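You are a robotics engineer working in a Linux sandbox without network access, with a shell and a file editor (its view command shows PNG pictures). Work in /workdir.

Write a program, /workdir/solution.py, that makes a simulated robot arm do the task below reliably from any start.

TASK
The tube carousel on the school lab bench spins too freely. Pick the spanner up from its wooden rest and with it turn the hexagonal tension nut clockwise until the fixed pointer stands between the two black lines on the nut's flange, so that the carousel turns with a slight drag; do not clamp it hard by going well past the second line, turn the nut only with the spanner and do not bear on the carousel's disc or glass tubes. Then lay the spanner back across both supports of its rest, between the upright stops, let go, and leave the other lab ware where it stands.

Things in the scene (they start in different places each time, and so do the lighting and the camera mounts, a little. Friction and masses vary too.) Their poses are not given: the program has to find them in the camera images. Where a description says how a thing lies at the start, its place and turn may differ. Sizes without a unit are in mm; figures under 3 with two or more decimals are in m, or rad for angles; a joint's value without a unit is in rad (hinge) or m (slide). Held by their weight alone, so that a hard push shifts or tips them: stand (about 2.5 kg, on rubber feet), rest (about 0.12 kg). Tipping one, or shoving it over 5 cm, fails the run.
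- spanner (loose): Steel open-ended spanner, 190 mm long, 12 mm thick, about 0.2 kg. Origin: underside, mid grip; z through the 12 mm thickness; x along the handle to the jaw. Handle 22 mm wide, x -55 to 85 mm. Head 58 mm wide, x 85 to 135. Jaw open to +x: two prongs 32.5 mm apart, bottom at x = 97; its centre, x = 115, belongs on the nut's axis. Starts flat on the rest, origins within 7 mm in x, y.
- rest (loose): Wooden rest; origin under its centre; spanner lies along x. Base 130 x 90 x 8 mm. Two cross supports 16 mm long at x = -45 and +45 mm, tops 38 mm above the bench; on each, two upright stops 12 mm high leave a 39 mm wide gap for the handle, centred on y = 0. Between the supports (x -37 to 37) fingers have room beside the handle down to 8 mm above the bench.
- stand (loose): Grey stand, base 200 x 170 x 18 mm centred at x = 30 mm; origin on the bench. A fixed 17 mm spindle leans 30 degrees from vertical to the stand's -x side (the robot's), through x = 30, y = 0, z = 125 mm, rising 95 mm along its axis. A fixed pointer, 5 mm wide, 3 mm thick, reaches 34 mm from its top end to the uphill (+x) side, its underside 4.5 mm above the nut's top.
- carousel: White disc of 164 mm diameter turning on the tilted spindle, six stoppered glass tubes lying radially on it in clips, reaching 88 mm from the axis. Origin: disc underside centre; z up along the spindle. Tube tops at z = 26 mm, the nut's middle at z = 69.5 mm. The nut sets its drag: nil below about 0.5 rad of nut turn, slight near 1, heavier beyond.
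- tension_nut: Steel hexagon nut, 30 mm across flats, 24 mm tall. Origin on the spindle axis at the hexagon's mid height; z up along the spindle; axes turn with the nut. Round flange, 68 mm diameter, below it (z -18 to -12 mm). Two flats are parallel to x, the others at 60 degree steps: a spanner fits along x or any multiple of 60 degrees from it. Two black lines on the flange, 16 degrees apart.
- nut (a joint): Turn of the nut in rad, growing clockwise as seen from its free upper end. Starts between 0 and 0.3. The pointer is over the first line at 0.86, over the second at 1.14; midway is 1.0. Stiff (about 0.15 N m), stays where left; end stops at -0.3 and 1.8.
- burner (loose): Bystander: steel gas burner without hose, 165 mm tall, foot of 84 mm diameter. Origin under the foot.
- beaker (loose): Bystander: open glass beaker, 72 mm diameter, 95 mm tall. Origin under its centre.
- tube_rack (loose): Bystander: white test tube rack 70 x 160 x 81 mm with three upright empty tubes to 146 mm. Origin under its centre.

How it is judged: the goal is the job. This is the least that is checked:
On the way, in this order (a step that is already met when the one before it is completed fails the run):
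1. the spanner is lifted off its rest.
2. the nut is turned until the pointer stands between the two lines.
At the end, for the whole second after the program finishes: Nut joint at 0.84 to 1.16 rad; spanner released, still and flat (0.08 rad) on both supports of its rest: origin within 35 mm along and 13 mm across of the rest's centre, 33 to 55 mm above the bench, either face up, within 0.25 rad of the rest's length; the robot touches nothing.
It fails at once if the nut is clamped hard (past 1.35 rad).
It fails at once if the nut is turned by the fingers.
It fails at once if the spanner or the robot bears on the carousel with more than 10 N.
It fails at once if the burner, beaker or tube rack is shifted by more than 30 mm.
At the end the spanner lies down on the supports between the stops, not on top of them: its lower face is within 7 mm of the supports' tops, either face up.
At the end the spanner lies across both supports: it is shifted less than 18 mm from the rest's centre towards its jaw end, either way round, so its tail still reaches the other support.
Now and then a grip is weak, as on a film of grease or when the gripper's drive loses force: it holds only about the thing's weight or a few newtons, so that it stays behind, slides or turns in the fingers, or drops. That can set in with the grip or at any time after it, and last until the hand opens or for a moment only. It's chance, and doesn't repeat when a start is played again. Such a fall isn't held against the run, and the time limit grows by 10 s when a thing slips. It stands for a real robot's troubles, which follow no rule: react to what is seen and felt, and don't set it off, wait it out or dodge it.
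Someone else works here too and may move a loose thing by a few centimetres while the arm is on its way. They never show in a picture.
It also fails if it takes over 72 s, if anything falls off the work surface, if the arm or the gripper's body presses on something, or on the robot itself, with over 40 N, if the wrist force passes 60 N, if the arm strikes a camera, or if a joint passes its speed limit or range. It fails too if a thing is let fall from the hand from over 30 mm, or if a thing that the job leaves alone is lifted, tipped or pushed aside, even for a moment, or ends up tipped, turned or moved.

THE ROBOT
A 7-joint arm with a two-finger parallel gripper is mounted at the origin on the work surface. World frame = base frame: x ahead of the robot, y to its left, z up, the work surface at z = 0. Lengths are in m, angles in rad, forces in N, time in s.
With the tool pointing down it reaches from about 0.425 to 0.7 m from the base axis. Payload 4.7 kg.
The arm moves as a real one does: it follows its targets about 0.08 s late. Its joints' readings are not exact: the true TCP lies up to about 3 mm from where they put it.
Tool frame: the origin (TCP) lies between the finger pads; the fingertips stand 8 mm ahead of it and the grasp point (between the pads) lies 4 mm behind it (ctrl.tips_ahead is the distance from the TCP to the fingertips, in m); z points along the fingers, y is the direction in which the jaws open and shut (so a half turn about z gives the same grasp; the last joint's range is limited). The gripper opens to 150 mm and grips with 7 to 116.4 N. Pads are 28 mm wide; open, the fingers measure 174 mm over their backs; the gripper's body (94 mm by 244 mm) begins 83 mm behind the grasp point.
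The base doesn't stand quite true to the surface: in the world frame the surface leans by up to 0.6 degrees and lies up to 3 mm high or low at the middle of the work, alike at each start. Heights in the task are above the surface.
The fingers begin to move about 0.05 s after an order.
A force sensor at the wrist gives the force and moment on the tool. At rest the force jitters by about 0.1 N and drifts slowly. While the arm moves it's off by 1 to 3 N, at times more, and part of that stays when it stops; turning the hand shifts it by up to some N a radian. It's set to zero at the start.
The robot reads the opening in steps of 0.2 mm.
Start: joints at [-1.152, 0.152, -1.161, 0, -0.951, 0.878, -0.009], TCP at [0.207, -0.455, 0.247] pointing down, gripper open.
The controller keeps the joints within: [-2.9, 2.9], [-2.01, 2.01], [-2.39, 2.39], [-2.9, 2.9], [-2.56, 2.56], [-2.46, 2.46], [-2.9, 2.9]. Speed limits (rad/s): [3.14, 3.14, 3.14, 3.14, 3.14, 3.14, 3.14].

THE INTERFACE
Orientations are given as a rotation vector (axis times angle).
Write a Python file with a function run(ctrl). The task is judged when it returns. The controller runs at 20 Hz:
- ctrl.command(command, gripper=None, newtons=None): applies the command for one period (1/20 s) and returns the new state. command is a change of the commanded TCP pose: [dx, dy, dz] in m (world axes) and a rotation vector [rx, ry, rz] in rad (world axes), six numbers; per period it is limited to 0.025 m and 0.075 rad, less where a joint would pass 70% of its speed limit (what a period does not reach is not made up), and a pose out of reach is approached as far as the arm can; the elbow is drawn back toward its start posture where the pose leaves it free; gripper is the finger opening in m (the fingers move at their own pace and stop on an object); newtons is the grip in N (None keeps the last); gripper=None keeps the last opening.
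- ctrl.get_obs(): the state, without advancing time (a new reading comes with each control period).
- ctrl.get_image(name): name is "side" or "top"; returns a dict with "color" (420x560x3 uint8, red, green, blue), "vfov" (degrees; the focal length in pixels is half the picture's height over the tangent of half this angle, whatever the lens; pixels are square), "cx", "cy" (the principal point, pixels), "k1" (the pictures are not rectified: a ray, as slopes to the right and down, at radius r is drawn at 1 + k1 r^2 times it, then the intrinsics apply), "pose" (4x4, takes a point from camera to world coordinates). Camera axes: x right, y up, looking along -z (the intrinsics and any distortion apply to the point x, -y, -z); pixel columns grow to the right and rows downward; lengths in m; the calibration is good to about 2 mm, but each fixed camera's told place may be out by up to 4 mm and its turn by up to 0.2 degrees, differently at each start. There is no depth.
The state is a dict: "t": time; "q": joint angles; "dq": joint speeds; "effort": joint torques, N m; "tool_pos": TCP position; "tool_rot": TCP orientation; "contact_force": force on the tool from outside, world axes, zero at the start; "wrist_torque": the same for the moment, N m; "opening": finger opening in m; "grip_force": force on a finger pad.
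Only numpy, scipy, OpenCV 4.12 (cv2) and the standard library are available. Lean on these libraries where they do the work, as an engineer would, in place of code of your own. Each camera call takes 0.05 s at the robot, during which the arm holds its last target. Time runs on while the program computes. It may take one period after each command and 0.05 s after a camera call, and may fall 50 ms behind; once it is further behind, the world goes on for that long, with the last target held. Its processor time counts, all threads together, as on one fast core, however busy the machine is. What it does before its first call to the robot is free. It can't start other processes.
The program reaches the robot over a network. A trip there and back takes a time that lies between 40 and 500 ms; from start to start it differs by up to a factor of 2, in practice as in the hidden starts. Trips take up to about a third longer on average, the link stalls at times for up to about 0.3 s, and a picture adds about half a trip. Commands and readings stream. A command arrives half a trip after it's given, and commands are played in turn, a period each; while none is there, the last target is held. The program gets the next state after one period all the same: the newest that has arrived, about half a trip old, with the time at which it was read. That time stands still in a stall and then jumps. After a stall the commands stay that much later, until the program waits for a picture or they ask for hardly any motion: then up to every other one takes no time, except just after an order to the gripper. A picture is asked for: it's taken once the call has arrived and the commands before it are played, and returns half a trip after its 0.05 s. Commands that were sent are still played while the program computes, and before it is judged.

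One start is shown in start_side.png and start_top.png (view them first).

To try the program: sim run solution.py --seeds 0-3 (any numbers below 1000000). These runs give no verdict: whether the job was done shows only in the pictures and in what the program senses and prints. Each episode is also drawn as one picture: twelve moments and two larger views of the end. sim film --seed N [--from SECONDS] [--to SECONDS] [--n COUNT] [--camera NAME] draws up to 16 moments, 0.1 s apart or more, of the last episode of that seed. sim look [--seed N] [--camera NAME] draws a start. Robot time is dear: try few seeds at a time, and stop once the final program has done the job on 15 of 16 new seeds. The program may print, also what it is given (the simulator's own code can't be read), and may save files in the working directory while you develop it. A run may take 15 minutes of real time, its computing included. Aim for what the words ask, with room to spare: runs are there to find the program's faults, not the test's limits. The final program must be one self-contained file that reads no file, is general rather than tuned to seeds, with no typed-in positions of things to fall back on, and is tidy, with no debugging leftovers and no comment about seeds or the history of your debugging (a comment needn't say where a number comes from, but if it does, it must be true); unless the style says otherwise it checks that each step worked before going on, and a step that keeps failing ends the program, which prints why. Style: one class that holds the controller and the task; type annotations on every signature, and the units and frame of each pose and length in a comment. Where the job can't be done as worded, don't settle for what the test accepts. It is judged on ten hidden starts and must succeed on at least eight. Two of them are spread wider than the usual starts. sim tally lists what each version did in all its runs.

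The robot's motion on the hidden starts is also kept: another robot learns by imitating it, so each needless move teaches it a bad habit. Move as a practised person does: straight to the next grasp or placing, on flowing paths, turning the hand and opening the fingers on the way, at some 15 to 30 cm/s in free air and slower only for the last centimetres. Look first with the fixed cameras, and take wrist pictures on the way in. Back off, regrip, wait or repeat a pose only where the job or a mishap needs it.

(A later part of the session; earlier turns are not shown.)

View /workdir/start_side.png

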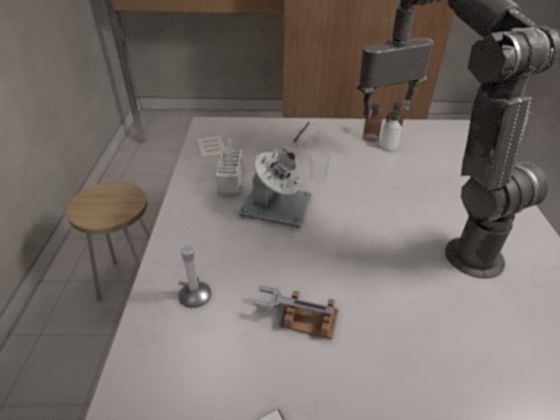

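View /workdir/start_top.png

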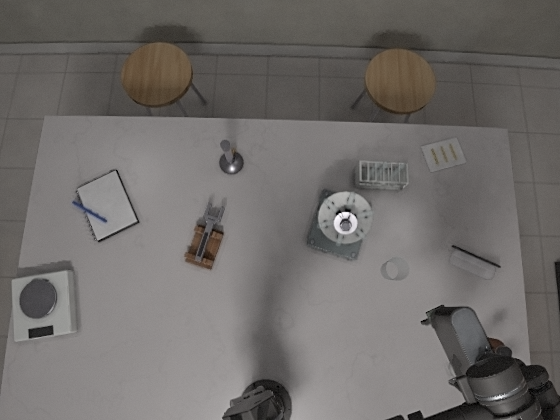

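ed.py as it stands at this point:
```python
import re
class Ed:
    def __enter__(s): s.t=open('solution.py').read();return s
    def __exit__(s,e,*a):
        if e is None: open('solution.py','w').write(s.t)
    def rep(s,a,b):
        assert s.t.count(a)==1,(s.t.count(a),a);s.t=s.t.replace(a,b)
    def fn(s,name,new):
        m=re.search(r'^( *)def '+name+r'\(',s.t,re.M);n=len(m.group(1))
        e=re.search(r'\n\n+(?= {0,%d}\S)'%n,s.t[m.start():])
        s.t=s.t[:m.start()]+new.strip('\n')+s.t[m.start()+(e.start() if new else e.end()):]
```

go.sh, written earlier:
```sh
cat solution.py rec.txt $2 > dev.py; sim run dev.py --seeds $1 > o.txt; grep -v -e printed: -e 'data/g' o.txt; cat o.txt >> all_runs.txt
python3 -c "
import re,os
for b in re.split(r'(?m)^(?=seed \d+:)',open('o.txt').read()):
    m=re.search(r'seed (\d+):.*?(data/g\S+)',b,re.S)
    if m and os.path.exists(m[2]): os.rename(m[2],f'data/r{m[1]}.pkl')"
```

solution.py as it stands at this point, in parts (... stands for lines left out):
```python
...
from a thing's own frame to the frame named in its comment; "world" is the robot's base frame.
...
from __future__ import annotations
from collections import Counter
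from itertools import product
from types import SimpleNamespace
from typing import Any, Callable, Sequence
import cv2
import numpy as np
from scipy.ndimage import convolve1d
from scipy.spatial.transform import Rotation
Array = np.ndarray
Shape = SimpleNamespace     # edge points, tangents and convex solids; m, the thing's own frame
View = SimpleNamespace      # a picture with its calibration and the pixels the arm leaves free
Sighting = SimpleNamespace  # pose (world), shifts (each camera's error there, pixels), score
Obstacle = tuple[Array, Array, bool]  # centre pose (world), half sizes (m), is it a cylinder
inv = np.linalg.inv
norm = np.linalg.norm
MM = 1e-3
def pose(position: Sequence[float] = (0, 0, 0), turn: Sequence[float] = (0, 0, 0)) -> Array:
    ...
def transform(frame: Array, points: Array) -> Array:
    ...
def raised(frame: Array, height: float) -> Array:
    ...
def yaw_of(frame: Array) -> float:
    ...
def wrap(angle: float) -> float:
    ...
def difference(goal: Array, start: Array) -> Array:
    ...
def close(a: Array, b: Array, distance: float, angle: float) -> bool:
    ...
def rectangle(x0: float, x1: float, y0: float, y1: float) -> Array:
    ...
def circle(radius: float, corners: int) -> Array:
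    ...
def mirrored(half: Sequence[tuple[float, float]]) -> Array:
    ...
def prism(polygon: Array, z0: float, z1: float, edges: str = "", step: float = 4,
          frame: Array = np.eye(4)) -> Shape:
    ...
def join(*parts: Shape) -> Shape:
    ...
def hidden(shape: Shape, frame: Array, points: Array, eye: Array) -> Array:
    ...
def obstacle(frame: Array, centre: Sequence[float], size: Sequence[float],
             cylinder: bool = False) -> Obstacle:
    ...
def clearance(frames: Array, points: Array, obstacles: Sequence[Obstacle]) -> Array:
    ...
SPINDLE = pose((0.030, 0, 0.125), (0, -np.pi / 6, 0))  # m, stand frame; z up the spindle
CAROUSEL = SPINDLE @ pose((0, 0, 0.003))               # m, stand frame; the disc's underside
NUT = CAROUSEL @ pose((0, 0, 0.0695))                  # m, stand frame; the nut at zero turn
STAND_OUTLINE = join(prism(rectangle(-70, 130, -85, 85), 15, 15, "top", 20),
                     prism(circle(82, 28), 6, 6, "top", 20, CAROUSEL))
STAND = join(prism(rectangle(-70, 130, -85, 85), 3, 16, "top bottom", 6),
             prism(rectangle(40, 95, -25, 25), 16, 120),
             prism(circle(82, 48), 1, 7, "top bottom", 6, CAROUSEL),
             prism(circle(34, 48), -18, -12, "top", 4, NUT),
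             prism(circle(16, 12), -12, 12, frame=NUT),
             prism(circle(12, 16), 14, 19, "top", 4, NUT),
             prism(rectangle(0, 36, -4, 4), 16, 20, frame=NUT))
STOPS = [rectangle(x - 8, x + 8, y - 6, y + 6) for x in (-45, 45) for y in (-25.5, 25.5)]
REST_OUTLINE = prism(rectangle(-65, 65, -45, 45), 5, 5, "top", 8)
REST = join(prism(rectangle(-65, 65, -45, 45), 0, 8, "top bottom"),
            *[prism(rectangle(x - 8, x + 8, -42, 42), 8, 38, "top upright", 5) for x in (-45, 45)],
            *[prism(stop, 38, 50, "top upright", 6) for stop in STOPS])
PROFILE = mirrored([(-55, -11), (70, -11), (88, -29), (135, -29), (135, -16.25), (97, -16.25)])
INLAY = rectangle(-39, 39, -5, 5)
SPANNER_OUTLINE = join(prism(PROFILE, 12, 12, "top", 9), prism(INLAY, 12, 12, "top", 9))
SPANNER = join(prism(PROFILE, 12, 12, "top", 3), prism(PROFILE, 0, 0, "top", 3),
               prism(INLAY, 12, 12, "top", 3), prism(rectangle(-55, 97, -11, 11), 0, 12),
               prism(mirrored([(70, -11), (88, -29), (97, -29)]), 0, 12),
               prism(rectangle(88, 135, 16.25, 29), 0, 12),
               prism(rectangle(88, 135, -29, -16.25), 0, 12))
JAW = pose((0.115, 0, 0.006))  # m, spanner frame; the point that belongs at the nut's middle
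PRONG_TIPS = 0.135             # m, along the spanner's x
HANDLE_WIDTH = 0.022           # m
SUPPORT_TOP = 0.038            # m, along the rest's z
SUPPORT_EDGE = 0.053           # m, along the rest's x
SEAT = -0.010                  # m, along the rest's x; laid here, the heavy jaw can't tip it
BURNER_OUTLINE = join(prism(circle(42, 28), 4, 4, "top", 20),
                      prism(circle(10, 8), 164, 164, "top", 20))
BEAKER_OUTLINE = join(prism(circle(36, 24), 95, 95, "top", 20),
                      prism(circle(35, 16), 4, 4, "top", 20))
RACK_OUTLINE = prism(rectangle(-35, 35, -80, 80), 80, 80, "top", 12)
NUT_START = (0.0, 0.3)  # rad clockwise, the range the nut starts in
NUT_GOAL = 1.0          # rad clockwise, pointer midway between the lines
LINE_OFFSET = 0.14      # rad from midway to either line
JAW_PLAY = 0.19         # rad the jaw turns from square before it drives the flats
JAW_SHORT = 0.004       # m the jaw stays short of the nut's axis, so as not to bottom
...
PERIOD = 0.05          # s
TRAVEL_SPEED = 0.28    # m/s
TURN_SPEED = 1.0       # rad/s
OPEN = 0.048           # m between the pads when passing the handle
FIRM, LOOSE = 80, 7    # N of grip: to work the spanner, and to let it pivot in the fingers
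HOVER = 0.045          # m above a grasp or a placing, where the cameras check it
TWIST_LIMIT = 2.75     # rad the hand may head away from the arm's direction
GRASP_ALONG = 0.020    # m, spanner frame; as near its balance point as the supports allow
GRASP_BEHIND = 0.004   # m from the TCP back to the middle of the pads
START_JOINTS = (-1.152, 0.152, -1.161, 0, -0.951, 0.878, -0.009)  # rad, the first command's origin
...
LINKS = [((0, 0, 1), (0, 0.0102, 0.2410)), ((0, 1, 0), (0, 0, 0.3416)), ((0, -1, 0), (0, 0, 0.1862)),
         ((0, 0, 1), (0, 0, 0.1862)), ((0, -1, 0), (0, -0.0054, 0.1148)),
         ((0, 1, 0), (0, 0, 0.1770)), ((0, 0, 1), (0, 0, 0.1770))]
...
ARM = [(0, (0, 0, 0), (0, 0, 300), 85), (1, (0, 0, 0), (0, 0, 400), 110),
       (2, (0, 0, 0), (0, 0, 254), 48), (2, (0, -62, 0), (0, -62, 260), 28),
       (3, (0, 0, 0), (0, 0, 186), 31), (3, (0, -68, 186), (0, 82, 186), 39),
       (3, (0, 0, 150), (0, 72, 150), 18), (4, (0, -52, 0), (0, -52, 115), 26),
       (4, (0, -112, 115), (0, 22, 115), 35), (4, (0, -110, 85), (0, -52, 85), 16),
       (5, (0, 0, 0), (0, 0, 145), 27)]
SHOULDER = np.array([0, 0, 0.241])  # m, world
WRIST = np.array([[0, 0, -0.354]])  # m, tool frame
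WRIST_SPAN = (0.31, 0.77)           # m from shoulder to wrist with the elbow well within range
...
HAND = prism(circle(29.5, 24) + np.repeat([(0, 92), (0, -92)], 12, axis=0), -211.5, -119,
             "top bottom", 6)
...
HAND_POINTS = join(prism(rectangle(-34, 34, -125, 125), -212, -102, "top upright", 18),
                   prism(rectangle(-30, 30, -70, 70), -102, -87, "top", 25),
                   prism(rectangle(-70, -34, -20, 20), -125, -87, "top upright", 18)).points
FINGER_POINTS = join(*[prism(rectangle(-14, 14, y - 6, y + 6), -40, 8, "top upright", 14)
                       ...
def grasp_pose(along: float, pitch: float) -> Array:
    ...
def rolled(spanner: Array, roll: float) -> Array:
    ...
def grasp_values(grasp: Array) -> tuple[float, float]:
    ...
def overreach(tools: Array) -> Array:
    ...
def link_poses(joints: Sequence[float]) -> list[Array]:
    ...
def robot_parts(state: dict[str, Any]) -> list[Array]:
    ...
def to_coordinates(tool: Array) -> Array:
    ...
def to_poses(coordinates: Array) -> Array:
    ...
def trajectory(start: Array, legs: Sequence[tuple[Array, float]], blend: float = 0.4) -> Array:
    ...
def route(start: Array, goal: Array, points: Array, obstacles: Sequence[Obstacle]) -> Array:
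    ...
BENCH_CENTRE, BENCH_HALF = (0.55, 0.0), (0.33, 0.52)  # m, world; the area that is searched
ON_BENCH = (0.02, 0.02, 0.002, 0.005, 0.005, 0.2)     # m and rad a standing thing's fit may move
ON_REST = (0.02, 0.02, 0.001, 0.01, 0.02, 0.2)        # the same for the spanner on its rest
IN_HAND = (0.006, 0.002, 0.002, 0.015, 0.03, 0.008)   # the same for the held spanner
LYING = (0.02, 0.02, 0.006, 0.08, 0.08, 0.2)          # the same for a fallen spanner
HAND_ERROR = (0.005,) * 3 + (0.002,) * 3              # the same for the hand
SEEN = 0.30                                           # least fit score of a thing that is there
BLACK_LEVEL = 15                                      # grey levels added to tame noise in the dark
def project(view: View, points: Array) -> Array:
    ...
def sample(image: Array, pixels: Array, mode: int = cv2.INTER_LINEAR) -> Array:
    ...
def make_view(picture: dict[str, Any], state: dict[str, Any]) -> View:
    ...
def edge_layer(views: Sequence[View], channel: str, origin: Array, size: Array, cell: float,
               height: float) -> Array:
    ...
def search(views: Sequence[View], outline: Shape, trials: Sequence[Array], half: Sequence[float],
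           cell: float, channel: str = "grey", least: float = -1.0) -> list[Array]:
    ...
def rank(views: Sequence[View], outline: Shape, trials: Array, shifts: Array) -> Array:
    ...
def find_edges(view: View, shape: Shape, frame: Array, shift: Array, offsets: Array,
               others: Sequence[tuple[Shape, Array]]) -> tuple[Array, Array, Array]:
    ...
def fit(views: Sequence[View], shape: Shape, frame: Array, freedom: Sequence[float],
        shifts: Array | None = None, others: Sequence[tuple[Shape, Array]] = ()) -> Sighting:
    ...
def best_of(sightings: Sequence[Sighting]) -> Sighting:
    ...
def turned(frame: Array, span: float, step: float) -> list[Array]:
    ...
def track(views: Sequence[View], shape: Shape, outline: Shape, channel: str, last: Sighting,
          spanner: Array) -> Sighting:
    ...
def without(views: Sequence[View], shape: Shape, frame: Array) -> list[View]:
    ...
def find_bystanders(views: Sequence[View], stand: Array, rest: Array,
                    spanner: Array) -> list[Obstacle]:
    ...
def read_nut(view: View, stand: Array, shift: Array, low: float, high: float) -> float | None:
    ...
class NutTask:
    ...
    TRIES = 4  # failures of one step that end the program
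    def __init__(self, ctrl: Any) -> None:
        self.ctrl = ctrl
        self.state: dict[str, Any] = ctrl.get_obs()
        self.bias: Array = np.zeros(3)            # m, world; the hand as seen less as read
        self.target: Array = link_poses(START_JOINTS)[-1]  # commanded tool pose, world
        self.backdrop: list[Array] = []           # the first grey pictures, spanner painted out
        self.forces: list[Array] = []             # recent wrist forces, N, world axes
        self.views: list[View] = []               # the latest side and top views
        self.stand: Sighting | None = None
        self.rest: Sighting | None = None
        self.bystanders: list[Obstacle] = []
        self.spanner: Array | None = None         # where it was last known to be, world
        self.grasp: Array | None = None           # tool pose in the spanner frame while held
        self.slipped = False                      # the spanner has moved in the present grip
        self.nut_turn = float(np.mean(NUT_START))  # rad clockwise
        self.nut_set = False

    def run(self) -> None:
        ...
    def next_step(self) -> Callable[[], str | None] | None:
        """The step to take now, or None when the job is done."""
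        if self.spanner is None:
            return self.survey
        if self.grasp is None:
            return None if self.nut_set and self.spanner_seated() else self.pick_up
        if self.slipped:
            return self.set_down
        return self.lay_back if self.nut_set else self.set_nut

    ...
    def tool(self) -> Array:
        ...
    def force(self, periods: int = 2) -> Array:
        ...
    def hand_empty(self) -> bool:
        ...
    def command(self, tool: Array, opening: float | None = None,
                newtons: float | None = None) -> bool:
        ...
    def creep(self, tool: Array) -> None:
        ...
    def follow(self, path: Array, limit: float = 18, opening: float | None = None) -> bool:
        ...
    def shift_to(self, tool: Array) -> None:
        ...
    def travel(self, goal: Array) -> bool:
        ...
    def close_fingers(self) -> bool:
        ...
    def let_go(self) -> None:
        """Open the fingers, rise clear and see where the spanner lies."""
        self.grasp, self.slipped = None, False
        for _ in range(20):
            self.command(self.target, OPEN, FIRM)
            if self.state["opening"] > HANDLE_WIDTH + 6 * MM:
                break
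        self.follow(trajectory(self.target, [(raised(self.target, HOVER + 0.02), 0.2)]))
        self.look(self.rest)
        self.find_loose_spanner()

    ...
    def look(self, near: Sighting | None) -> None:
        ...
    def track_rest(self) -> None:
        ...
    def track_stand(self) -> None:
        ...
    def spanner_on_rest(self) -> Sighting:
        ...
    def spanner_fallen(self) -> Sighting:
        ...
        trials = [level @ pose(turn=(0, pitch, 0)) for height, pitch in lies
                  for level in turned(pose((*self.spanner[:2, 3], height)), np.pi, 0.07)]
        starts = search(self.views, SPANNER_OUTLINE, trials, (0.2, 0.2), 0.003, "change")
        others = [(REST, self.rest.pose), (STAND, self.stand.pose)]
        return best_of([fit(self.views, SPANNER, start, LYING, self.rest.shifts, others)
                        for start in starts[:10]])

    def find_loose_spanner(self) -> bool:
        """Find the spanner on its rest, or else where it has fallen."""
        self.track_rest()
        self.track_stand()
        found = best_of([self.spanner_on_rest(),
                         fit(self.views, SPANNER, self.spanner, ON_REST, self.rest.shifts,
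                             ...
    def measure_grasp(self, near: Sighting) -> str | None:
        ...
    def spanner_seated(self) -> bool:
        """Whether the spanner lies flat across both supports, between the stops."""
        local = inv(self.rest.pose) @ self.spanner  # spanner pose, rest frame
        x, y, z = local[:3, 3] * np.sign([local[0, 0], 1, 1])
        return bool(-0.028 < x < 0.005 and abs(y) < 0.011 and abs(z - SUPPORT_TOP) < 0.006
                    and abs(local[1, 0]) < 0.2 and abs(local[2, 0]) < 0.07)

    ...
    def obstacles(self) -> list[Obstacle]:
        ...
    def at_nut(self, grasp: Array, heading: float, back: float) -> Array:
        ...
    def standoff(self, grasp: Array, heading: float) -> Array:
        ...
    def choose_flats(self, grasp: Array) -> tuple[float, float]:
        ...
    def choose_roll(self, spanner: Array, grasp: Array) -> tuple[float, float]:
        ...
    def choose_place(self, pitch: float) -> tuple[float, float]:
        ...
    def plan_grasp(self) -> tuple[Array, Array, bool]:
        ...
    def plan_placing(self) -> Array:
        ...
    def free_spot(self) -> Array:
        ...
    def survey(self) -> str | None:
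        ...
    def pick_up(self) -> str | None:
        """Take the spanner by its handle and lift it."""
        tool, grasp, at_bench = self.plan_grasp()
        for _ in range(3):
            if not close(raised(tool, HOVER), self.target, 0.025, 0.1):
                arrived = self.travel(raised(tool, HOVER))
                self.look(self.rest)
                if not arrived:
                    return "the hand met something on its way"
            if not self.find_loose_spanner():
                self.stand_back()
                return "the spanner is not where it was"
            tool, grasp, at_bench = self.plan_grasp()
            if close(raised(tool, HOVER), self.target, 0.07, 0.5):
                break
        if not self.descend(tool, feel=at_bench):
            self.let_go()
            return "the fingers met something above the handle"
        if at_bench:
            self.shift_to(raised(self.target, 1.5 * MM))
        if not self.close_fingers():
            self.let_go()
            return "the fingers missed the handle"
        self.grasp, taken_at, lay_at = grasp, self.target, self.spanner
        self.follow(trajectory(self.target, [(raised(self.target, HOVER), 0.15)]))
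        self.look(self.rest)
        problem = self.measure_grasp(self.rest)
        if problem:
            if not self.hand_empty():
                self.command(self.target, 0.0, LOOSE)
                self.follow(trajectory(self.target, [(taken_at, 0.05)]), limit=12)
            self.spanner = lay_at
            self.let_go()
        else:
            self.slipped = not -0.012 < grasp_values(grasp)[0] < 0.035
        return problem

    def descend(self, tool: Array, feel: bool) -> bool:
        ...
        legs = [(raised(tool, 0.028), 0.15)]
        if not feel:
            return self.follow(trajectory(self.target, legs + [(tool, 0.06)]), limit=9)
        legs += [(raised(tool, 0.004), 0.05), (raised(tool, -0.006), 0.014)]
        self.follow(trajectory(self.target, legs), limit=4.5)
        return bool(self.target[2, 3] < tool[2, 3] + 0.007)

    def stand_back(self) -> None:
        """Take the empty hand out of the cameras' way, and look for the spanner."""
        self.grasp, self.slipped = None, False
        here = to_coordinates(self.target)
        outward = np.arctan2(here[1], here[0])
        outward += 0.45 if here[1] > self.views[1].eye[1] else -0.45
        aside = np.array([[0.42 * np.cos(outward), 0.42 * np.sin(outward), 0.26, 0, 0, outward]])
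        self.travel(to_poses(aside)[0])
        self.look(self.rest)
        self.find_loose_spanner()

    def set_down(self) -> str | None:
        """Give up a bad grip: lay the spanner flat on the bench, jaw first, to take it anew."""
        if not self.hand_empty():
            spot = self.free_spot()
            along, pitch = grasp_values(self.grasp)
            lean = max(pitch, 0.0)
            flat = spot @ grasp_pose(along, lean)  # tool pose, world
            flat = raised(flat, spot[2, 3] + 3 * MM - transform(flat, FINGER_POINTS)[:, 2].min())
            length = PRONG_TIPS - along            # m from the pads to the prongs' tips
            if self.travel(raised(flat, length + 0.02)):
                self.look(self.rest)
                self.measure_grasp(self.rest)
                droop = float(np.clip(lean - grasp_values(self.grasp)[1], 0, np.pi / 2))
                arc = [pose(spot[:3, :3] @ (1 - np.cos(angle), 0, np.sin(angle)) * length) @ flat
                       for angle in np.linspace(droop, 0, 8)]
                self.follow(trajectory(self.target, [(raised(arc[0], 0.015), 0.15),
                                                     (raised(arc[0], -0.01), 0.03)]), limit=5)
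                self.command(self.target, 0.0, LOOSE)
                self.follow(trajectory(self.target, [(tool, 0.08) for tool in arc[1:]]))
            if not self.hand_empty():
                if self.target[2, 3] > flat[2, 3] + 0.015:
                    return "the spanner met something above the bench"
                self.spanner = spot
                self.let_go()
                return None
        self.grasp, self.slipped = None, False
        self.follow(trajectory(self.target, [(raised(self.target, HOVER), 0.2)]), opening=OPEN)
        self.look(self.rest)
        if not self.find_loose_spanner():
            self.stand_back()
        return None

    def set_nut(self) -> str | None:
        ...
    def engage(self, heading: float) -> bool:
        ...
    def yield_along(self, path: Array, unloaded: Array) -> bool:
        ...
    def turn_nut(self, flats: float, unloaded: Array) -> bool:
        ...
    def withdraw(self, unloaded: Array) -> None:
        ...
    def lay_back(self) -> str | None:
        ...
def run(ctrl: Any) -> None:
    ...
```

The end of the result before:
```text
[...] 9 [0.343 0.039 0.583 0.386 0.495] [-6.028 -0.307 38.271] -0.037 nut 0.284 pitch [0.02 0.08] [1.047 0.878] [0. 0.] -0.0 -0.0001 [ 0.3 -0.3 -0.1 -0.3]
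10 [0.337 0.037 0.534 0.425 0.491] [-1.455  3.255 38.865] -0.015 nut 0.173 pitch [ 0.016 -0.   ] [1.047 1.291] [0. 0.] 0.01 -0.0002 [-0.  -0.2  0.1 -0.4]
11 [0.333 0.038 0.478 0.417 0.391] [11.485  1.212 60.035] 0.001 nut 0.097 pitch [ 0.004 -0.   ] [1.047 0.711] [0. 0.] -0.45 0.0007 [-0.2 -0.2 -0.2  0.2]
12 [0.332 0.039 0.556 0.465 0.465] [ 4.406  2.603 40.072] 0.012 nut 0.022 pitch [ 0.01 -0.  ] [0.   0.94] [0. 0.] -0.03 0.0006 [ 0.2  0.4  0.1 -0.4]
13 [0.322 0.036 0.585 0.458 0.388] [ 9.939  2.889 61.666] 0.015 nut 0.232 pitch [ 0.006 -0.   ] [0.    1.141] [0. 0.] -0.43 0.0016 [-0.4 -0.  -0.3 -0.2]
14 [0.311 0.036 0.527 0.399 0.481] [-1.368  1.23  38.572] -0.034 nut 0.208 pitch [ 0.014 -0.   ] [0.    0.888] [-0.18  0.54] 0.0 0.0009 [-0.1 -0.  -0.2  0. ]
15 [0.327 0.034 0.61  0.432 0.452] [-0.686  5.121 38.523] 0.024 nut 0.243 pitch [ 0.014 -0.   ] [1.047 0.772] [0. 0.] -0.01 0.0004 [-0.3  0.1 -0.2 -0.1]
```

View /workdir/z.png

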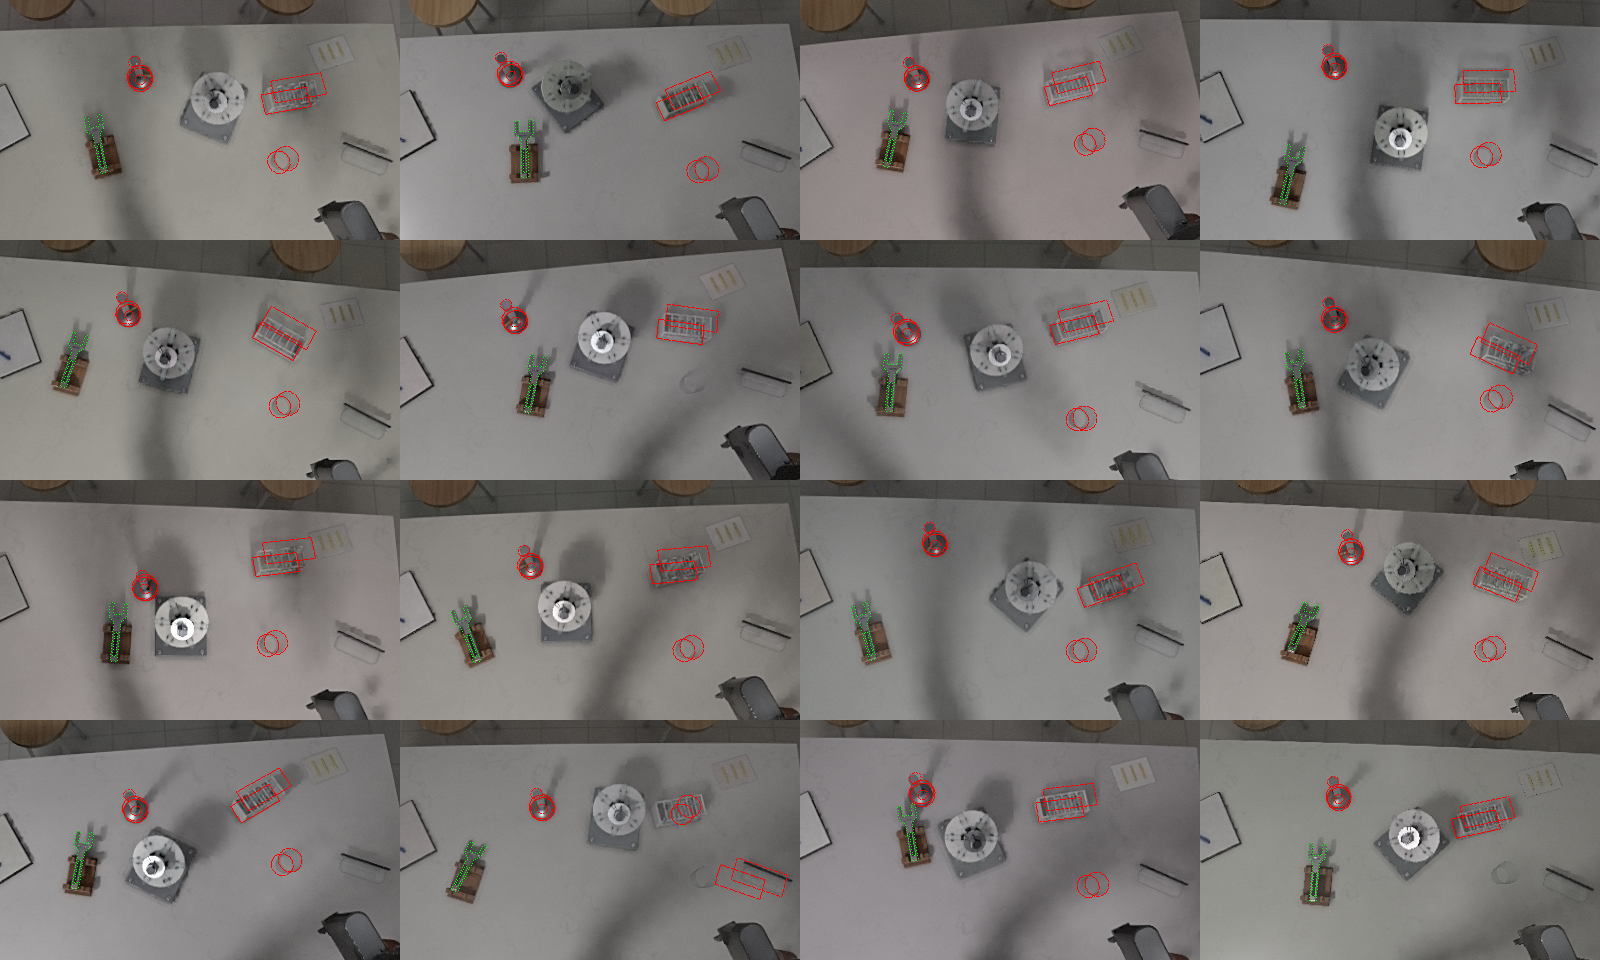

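```bash
cd /workdir; python3 - <<'E'
from ed import Ed
with Ed() as e:
    e.fn('find_loose_spanner','''
    def find_loose_spanner(self, widely: bool = False) -> bool:
        """Find the spanner on its rest or where it was left; widely, also where it may have fallen."""
        self.track_rest()
        self.track_stand()
        found = best_of([self.spanner_on_rest(),
                         fit(self.views, SPANNER, self.spanner, ON_REST, self.rest.shifts,
                             [(REST, self.rest.pose), (STAND, self.stand.pose)])]
                        + ([self.spanner_fallen()] if widely else []))
        self.lost = found.score < SEEN
        if not self.lost:
            self.spanner = found.pose
        return not self.lost
''')
    e.rep('''        self.nut_turn = float(np.mean''','''        self.lost = False                         # it lies somewhere yet to be found
        self.nut_turn = float(np.mean''')
    e.rep('''        if self.grasp is None:
            return None if''','''        if self.lost:
            return self.stand_back
        if self.grasp is None:
            return None if''')
    e.rep('''                self.stand_back()
                return "the spanner is not''','''                return "the spanner is not''')
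    e.fn('stand_back','''
    def stand_back(self) -> str | None:
        """Take the empty hand just out of the cameras' way, and search for the spanner."""
        outward = np.arctan2(self.spanner[1, 3], self.spanner[0, 3])
        outward += -0.5 if outward < 0 or self.target[1, 3] > self.spanner[1, 3] - 0.1 else 0.6
        aside = np.array([[0.40 * np.cos(outward), 0.40 * np.sin(outward), 0.26, 0, 0, outward]])
        self.travel(to_poses(aside)[0])
        self.look(None)
        return None if self.find_loose_spanner(widely=True) else "the spanner is not to be seen"
''')
    e.rep('''        self.grasp, self.slipped = None, False
        self.follow(trajectory(self.target, [(raised(self.target, HOVER), 0.2)]), opening=OPEN)
        self.look(self.rest)
        if not self.find_loose_spanner():
            self.stand_back()
''','''        self.grasp, self.slipped, self.lost = None, False, True
''')
    e.rep("return bool(-0.028 < x < 0.005 and abs(y) < 0.011 and abs(z - SUPPORT_TOP) < 0.006\n                    and","return bool(not self.lost and -0.028 < x < 0.005 and abs(y) < 0.011\n                    and abs(z - SUPPORT_TOP) < 0.006 and")
E
bash go.sh 1-3
```

```text
seed 1: ran (20.1 s, 0.88 s of it while the program computed)
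  peaks (forces smoothed over 0.04 s; joint_speed as a share of its limit): {'wrist_N': 11.41, 'joint_speed': 0.57}
      0.0-  0.4 survey None  nut 0.283 []
      0.4-  3.8 travel True dF 4.0 q3 -1.63 op 48.1 gf 0
      4.2-  4.2 find_loose_spanner True [-0.756 -4.025 38.152] [ 0.004 -0.008 -0.027] sc 0.36
      4.2-  5.4 descend True dF 2.5 q3 -1.56 op 48.1 gf 0
      5.4-  5.8 close_fingers True dF 3.0 q3 -1.56 op 21.5 gf 80
      7.0-  7.0 measure_grasp None [12.709  0.45   1.631] [-0.001  0.026 -0.   ] sc 0.38
      0.4-  7.0 pick_up None dF 4.0 q3 -1.63 op 21.5 gf 80
      7.0-  8.9 travel True dF 4.4 q3 -1.82 op 21.5 gf 80
      9.3-  9.3 measure_grasp None [12.579  0.58   0.573] [-0.008 -0.004 -0.001] sc 0.45
      9.3- 10.7 engage False dF 11.3 q3 -1.81 op 21.5 gf 80 nut-in-jaw [44.062  0.002  2.568]
     10.7- 11.4 withdraw None dF 15.0 q3 -1.81 op 21.5 gf 80
     11.8- 11.8 measure_grasp None [11.455 -0.583 -0.327] [-0.012  0.001 -0.003] sc 0.45
      7.0- 11.8 set_nut the jaw would not go on dF 12.4 q3 -1.82 op 21.5 gf 80 nut 0.281 [] read 0.28061322574922004
    set_nut: the jaw would not go on
     11.8- 12.4 travel True dF 0.7 q3 -1.82 op 21.5 gf 80
     12.8- 12.8 measure_grasp None [10.875 -0.915  0.201] [-0.018 -0.007 -0.004] sc 0.47
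     12.8- 15.9 engage True dF 2.2 q3 -1.82 op 21.5 gf 80 nut-in-jaw [ 5.436 -0.089 -1.36 ]
    Traceback (most recent call last):
      File "/workdir/dev.py", line 1211, in run
        try: k.run()
             ~~~~~^^
      File "/workdir/dev.py", line 632, in run
        problem = step()
      File "/workdir/dev.py", line 1189, in g
        tag.append(name);n=len(L);t=k.state['t'];old=(k.rest,k.stand);r=f(*a,**kw);tag.pop();x=''
                                                                        ~^^^^^^^^^
      File "/workdir/dev.py", line 1051, in set_nut
        turned_fully = engaged and self.turn_nut(flats, unloaded)
                                   ~~~~~~~~~~~~~^^^^^^^^^^^^^^^^^
      File "/workdir/dev.py", line 1194, in g
        if name in('survey','set_nut','turn_nut'): x+=f" nut {k.nut_turn:.3f} {np.array(a)}"
                                                                               ~~~~~~~~^^^
    ValueError: setting an array element with a sequence. The requested array has an inhomogeneous shape after 1 dimensions. The detected shape was (2,) + inhomogeneous part.
    
seed 2: ran (17.08 s, 0.63 s of it while the program computed)
  peaks (forces smoothed over 0.04 s; joint_speed as a share of its limit): {'wrist_N': 6.22, 'joint_speed': 0.35}
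      0.0-  0.4 survey None  nut 0.092 []
      0.4-  4.2 travel True dF 4.3 q3 -1.59 op 48.1 gf 0
      4.6-  4.6 track_stand None MOVED [-0.46  -0.286  1.04   1.202 -1.1   31.355] 0.48 0.57
      4.6-  4.6 find_loose_spanner True [-3.452  0.797 39.187] [-0.001  0.003 -0.017] sc 0.42
      4.6-  5.9 descend True dF 2.7 q3 -1.26 op 48.1 gf 0
      5.9-  6.2 close_fingers True dF 1.1 q3 -1.26 op 21.5 gf 80
      7.4-  7.4 measure_grasp None [17.025 -0.472  2.428] [-0.002  0.002  0.001] sc 0.39
      0.4-  7.4 pick_up None dF 7.8 q3 -1.59 op 21.5 gf 80
      7.4-  9.1 travel True dF 5.7 q3 -2.10 op 21.5 gf 80
      9.5-  9.5 measure_grasp None [16.085 -0.249  0.592] [-0.009  0.012  0.001] sc 0.37
      9.5- 12.7 engage True dF 3.0 q3 -2.11 op 21.5 gf 80 nut-in-jaw [ 5.168 -0.023 -1.432]
    Traceback (most recent call last):
      File "/workdir/dev.py", line 1211, in run
        try: k.run()
             ~~~~~^^
      File "/workdir/dev.py", line 632, in run
        problem = step()
      File "/workdir/dev.py", line 1189, in g
        tag.append(name);n=len(L);t=k.state['t'];old=(k.rest,k.stand);r=f(*a,**kw);tag.pop();x=''
                                                                        ~^^^^^^^^^
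      File "/workdir/dev.py", line 1051, in set_nut
        turned_fully = engaged and self.turn_nut(flats, unloaded)
                                   ~~~~~~~~~~~~~^^^^^^^^^^^^^^^^^
      File "/workdir/dev.py", line 1194, in g
        if name in('survey','set_nut','turn_nut'): x+=f" nut {k.nut_turn:.3f} {np.array(a)}"
                                                                               ~~~~~~~~^^^
    ValueError: setting an array element with a sequence. The requested array has an inhomogeneous shape after 1 dimensions. The detected shape was (2,) + inhomogeneous part.
    
seed 3: ran (24.56 s, 0.8 s of it while the program computed)
  peaks (forces smoothed over 0.04 s; joint_speed as a share of its limit): {'wrist_N': 13.68, 'joint_speed': 0.34}
      0.0-  0.4 survey None  nut 0.275 []
      0.4-  4.1 travel True dF 5.4 q3 -1.72 op 48.1 gf 0
      4.6-  4.6 find_loose_spanner True [ 2.813 -3.742 40.368] [ 0.004 -0.002  0.006] sc 0.47
      4.6-  5.8 descend True dF 1.9 q3 -1.58 op 48.1 gf 0
      5.8-  6.2 close_fingers True dF 2.0 q3 -1.58 op 21.5 gf 80
      7.5-  7.5 measure_grasp None [11.616 -0.266  1.172] [-0.005  0.163  0.003] sc 0.44
      0.4-  7.5 pick_up None dF 5.4 q3 -1.72 op 21.5 gf 80
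      7.5-  9.3 travel True dF 3.5 q3 -2.12 op 21.5 gf 80
      9.8-  9.8 measure_grasp None [ 7.337 -0.405 -1.137] [-0.011  0.185  0.002] sc 0.45
      9.8- 11.2 engage False dF 13.9 q3 -2.14 op 21.5 gf 80 nut-in-jaw [45.401 -0.827  2.881]
     11.2- 11.9 withdraw None dF 16.0 q3 -2.12 op 21.5 gf 80
     12.5- 12.5 measure_grasp None [ 9.935 -1.622 -0.167] [-0.011  0.187  0.002] sc 0.48
      7.5- 12.5 set_nut the jaw would not go on dF 13.9 q3 -2.14 op 21.5 gf 80 nut 0.275 [] read 0.275361014379117
    set_nut: the jaw would not go on
     12.5- 13.0 travel True dF 1.2 q3 -2.13 op 21.5 gf 80
     13.4- 13.4 measure_grasp None [ 8.03  -0.946 -0.187] [-0.014  0.178  0.002] sc 0.47
     13.4- 14.8 engage False dF 14.8 q3 -2.13 op 21.5 gf 80 nut-in-jaw [45.592 -0.995  3.293]
     14.8- 15.6 withdraw None dF 17.2 q3 -2.12 op 21.5 gf 80
     16.1- 16.1 measure_grasp None [ 9.496 -0.316 -0.089] [-0.015  0.179  0.004] sc 0.48
     12.5- 16.1 set_nut the jaw would not go on dF 14.6 q3 -2.13 op 21.5 gf 80 nut 0.277 [] read 0.2765667859348562
    set_nut: the jaw would not go on
     16.1- 16.6 travel True dF 1.2 q3 -2.12 op 21.5 gf 80
     17.1- 17.1 measure_grasp None [ 8.298 -1.073 -0.313] [-0.017  0.178  0.002] sc 0.45
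     17.1- 18.5 engage False dF 13.5 q3 -2.14 op 21.5 gf 80 nut-in-jaw [44.914 -1.12   3.195]
     18.5- 19.2 withdraw None dF 14.1 q3 -2.12 op 21.5 gf 80
     19.7- 19.7 measure_grasp None [ 9.997 -1.294  0.558] [-0.016  0.184  0.003] sc 0.50
     16.1- 19.7 set_nut the jaw would not go on dF 14.2 q3 -2.14 op 21.5 gf 80 nut 0.275 [] read 0.274503908778938
    set_nut: the jaw would not go on
     19.7- 20.2 travel True dF 2.0 q3 -2.12 op 21.5 gf 80
     20.6- 20.6 measure_grasp None [ 8.29  -0.161 -0.447] [-0.019  0.18   0.004] sc 0.45
     20.6- 22.0 engage False dF 14.8 q3 -2.13 op 21.5 gf 80 nut-in-jaw [45.802 -0.409  3.375]
     22.0- 22.7 withdraw None dF 14.9 q3 -2.11 op 21.5 gf 80
     23.1- 23.1 measure_grasp None [ 9.348 -1.497 -0.194] [-0.018  0.185  0.002] sc 0.49
     19.7- 23.1 set_nut the jaw would not go on dF 15.6 q3 -2.13 op 21.5 gf 80 nut 0.270 [] read 0.2697038473820507
    set_nut: the jaw would not go on
    Stopped: set_nut failed 4 times.
seed 1 drawn, picture: /workdir/pics/film_38_1.png
seed 2 drawn, picture: /workdir/pics/film_38_2.png
seed 3 drawn, picture: /workdir/pics/film_38_3.png
3 run
```

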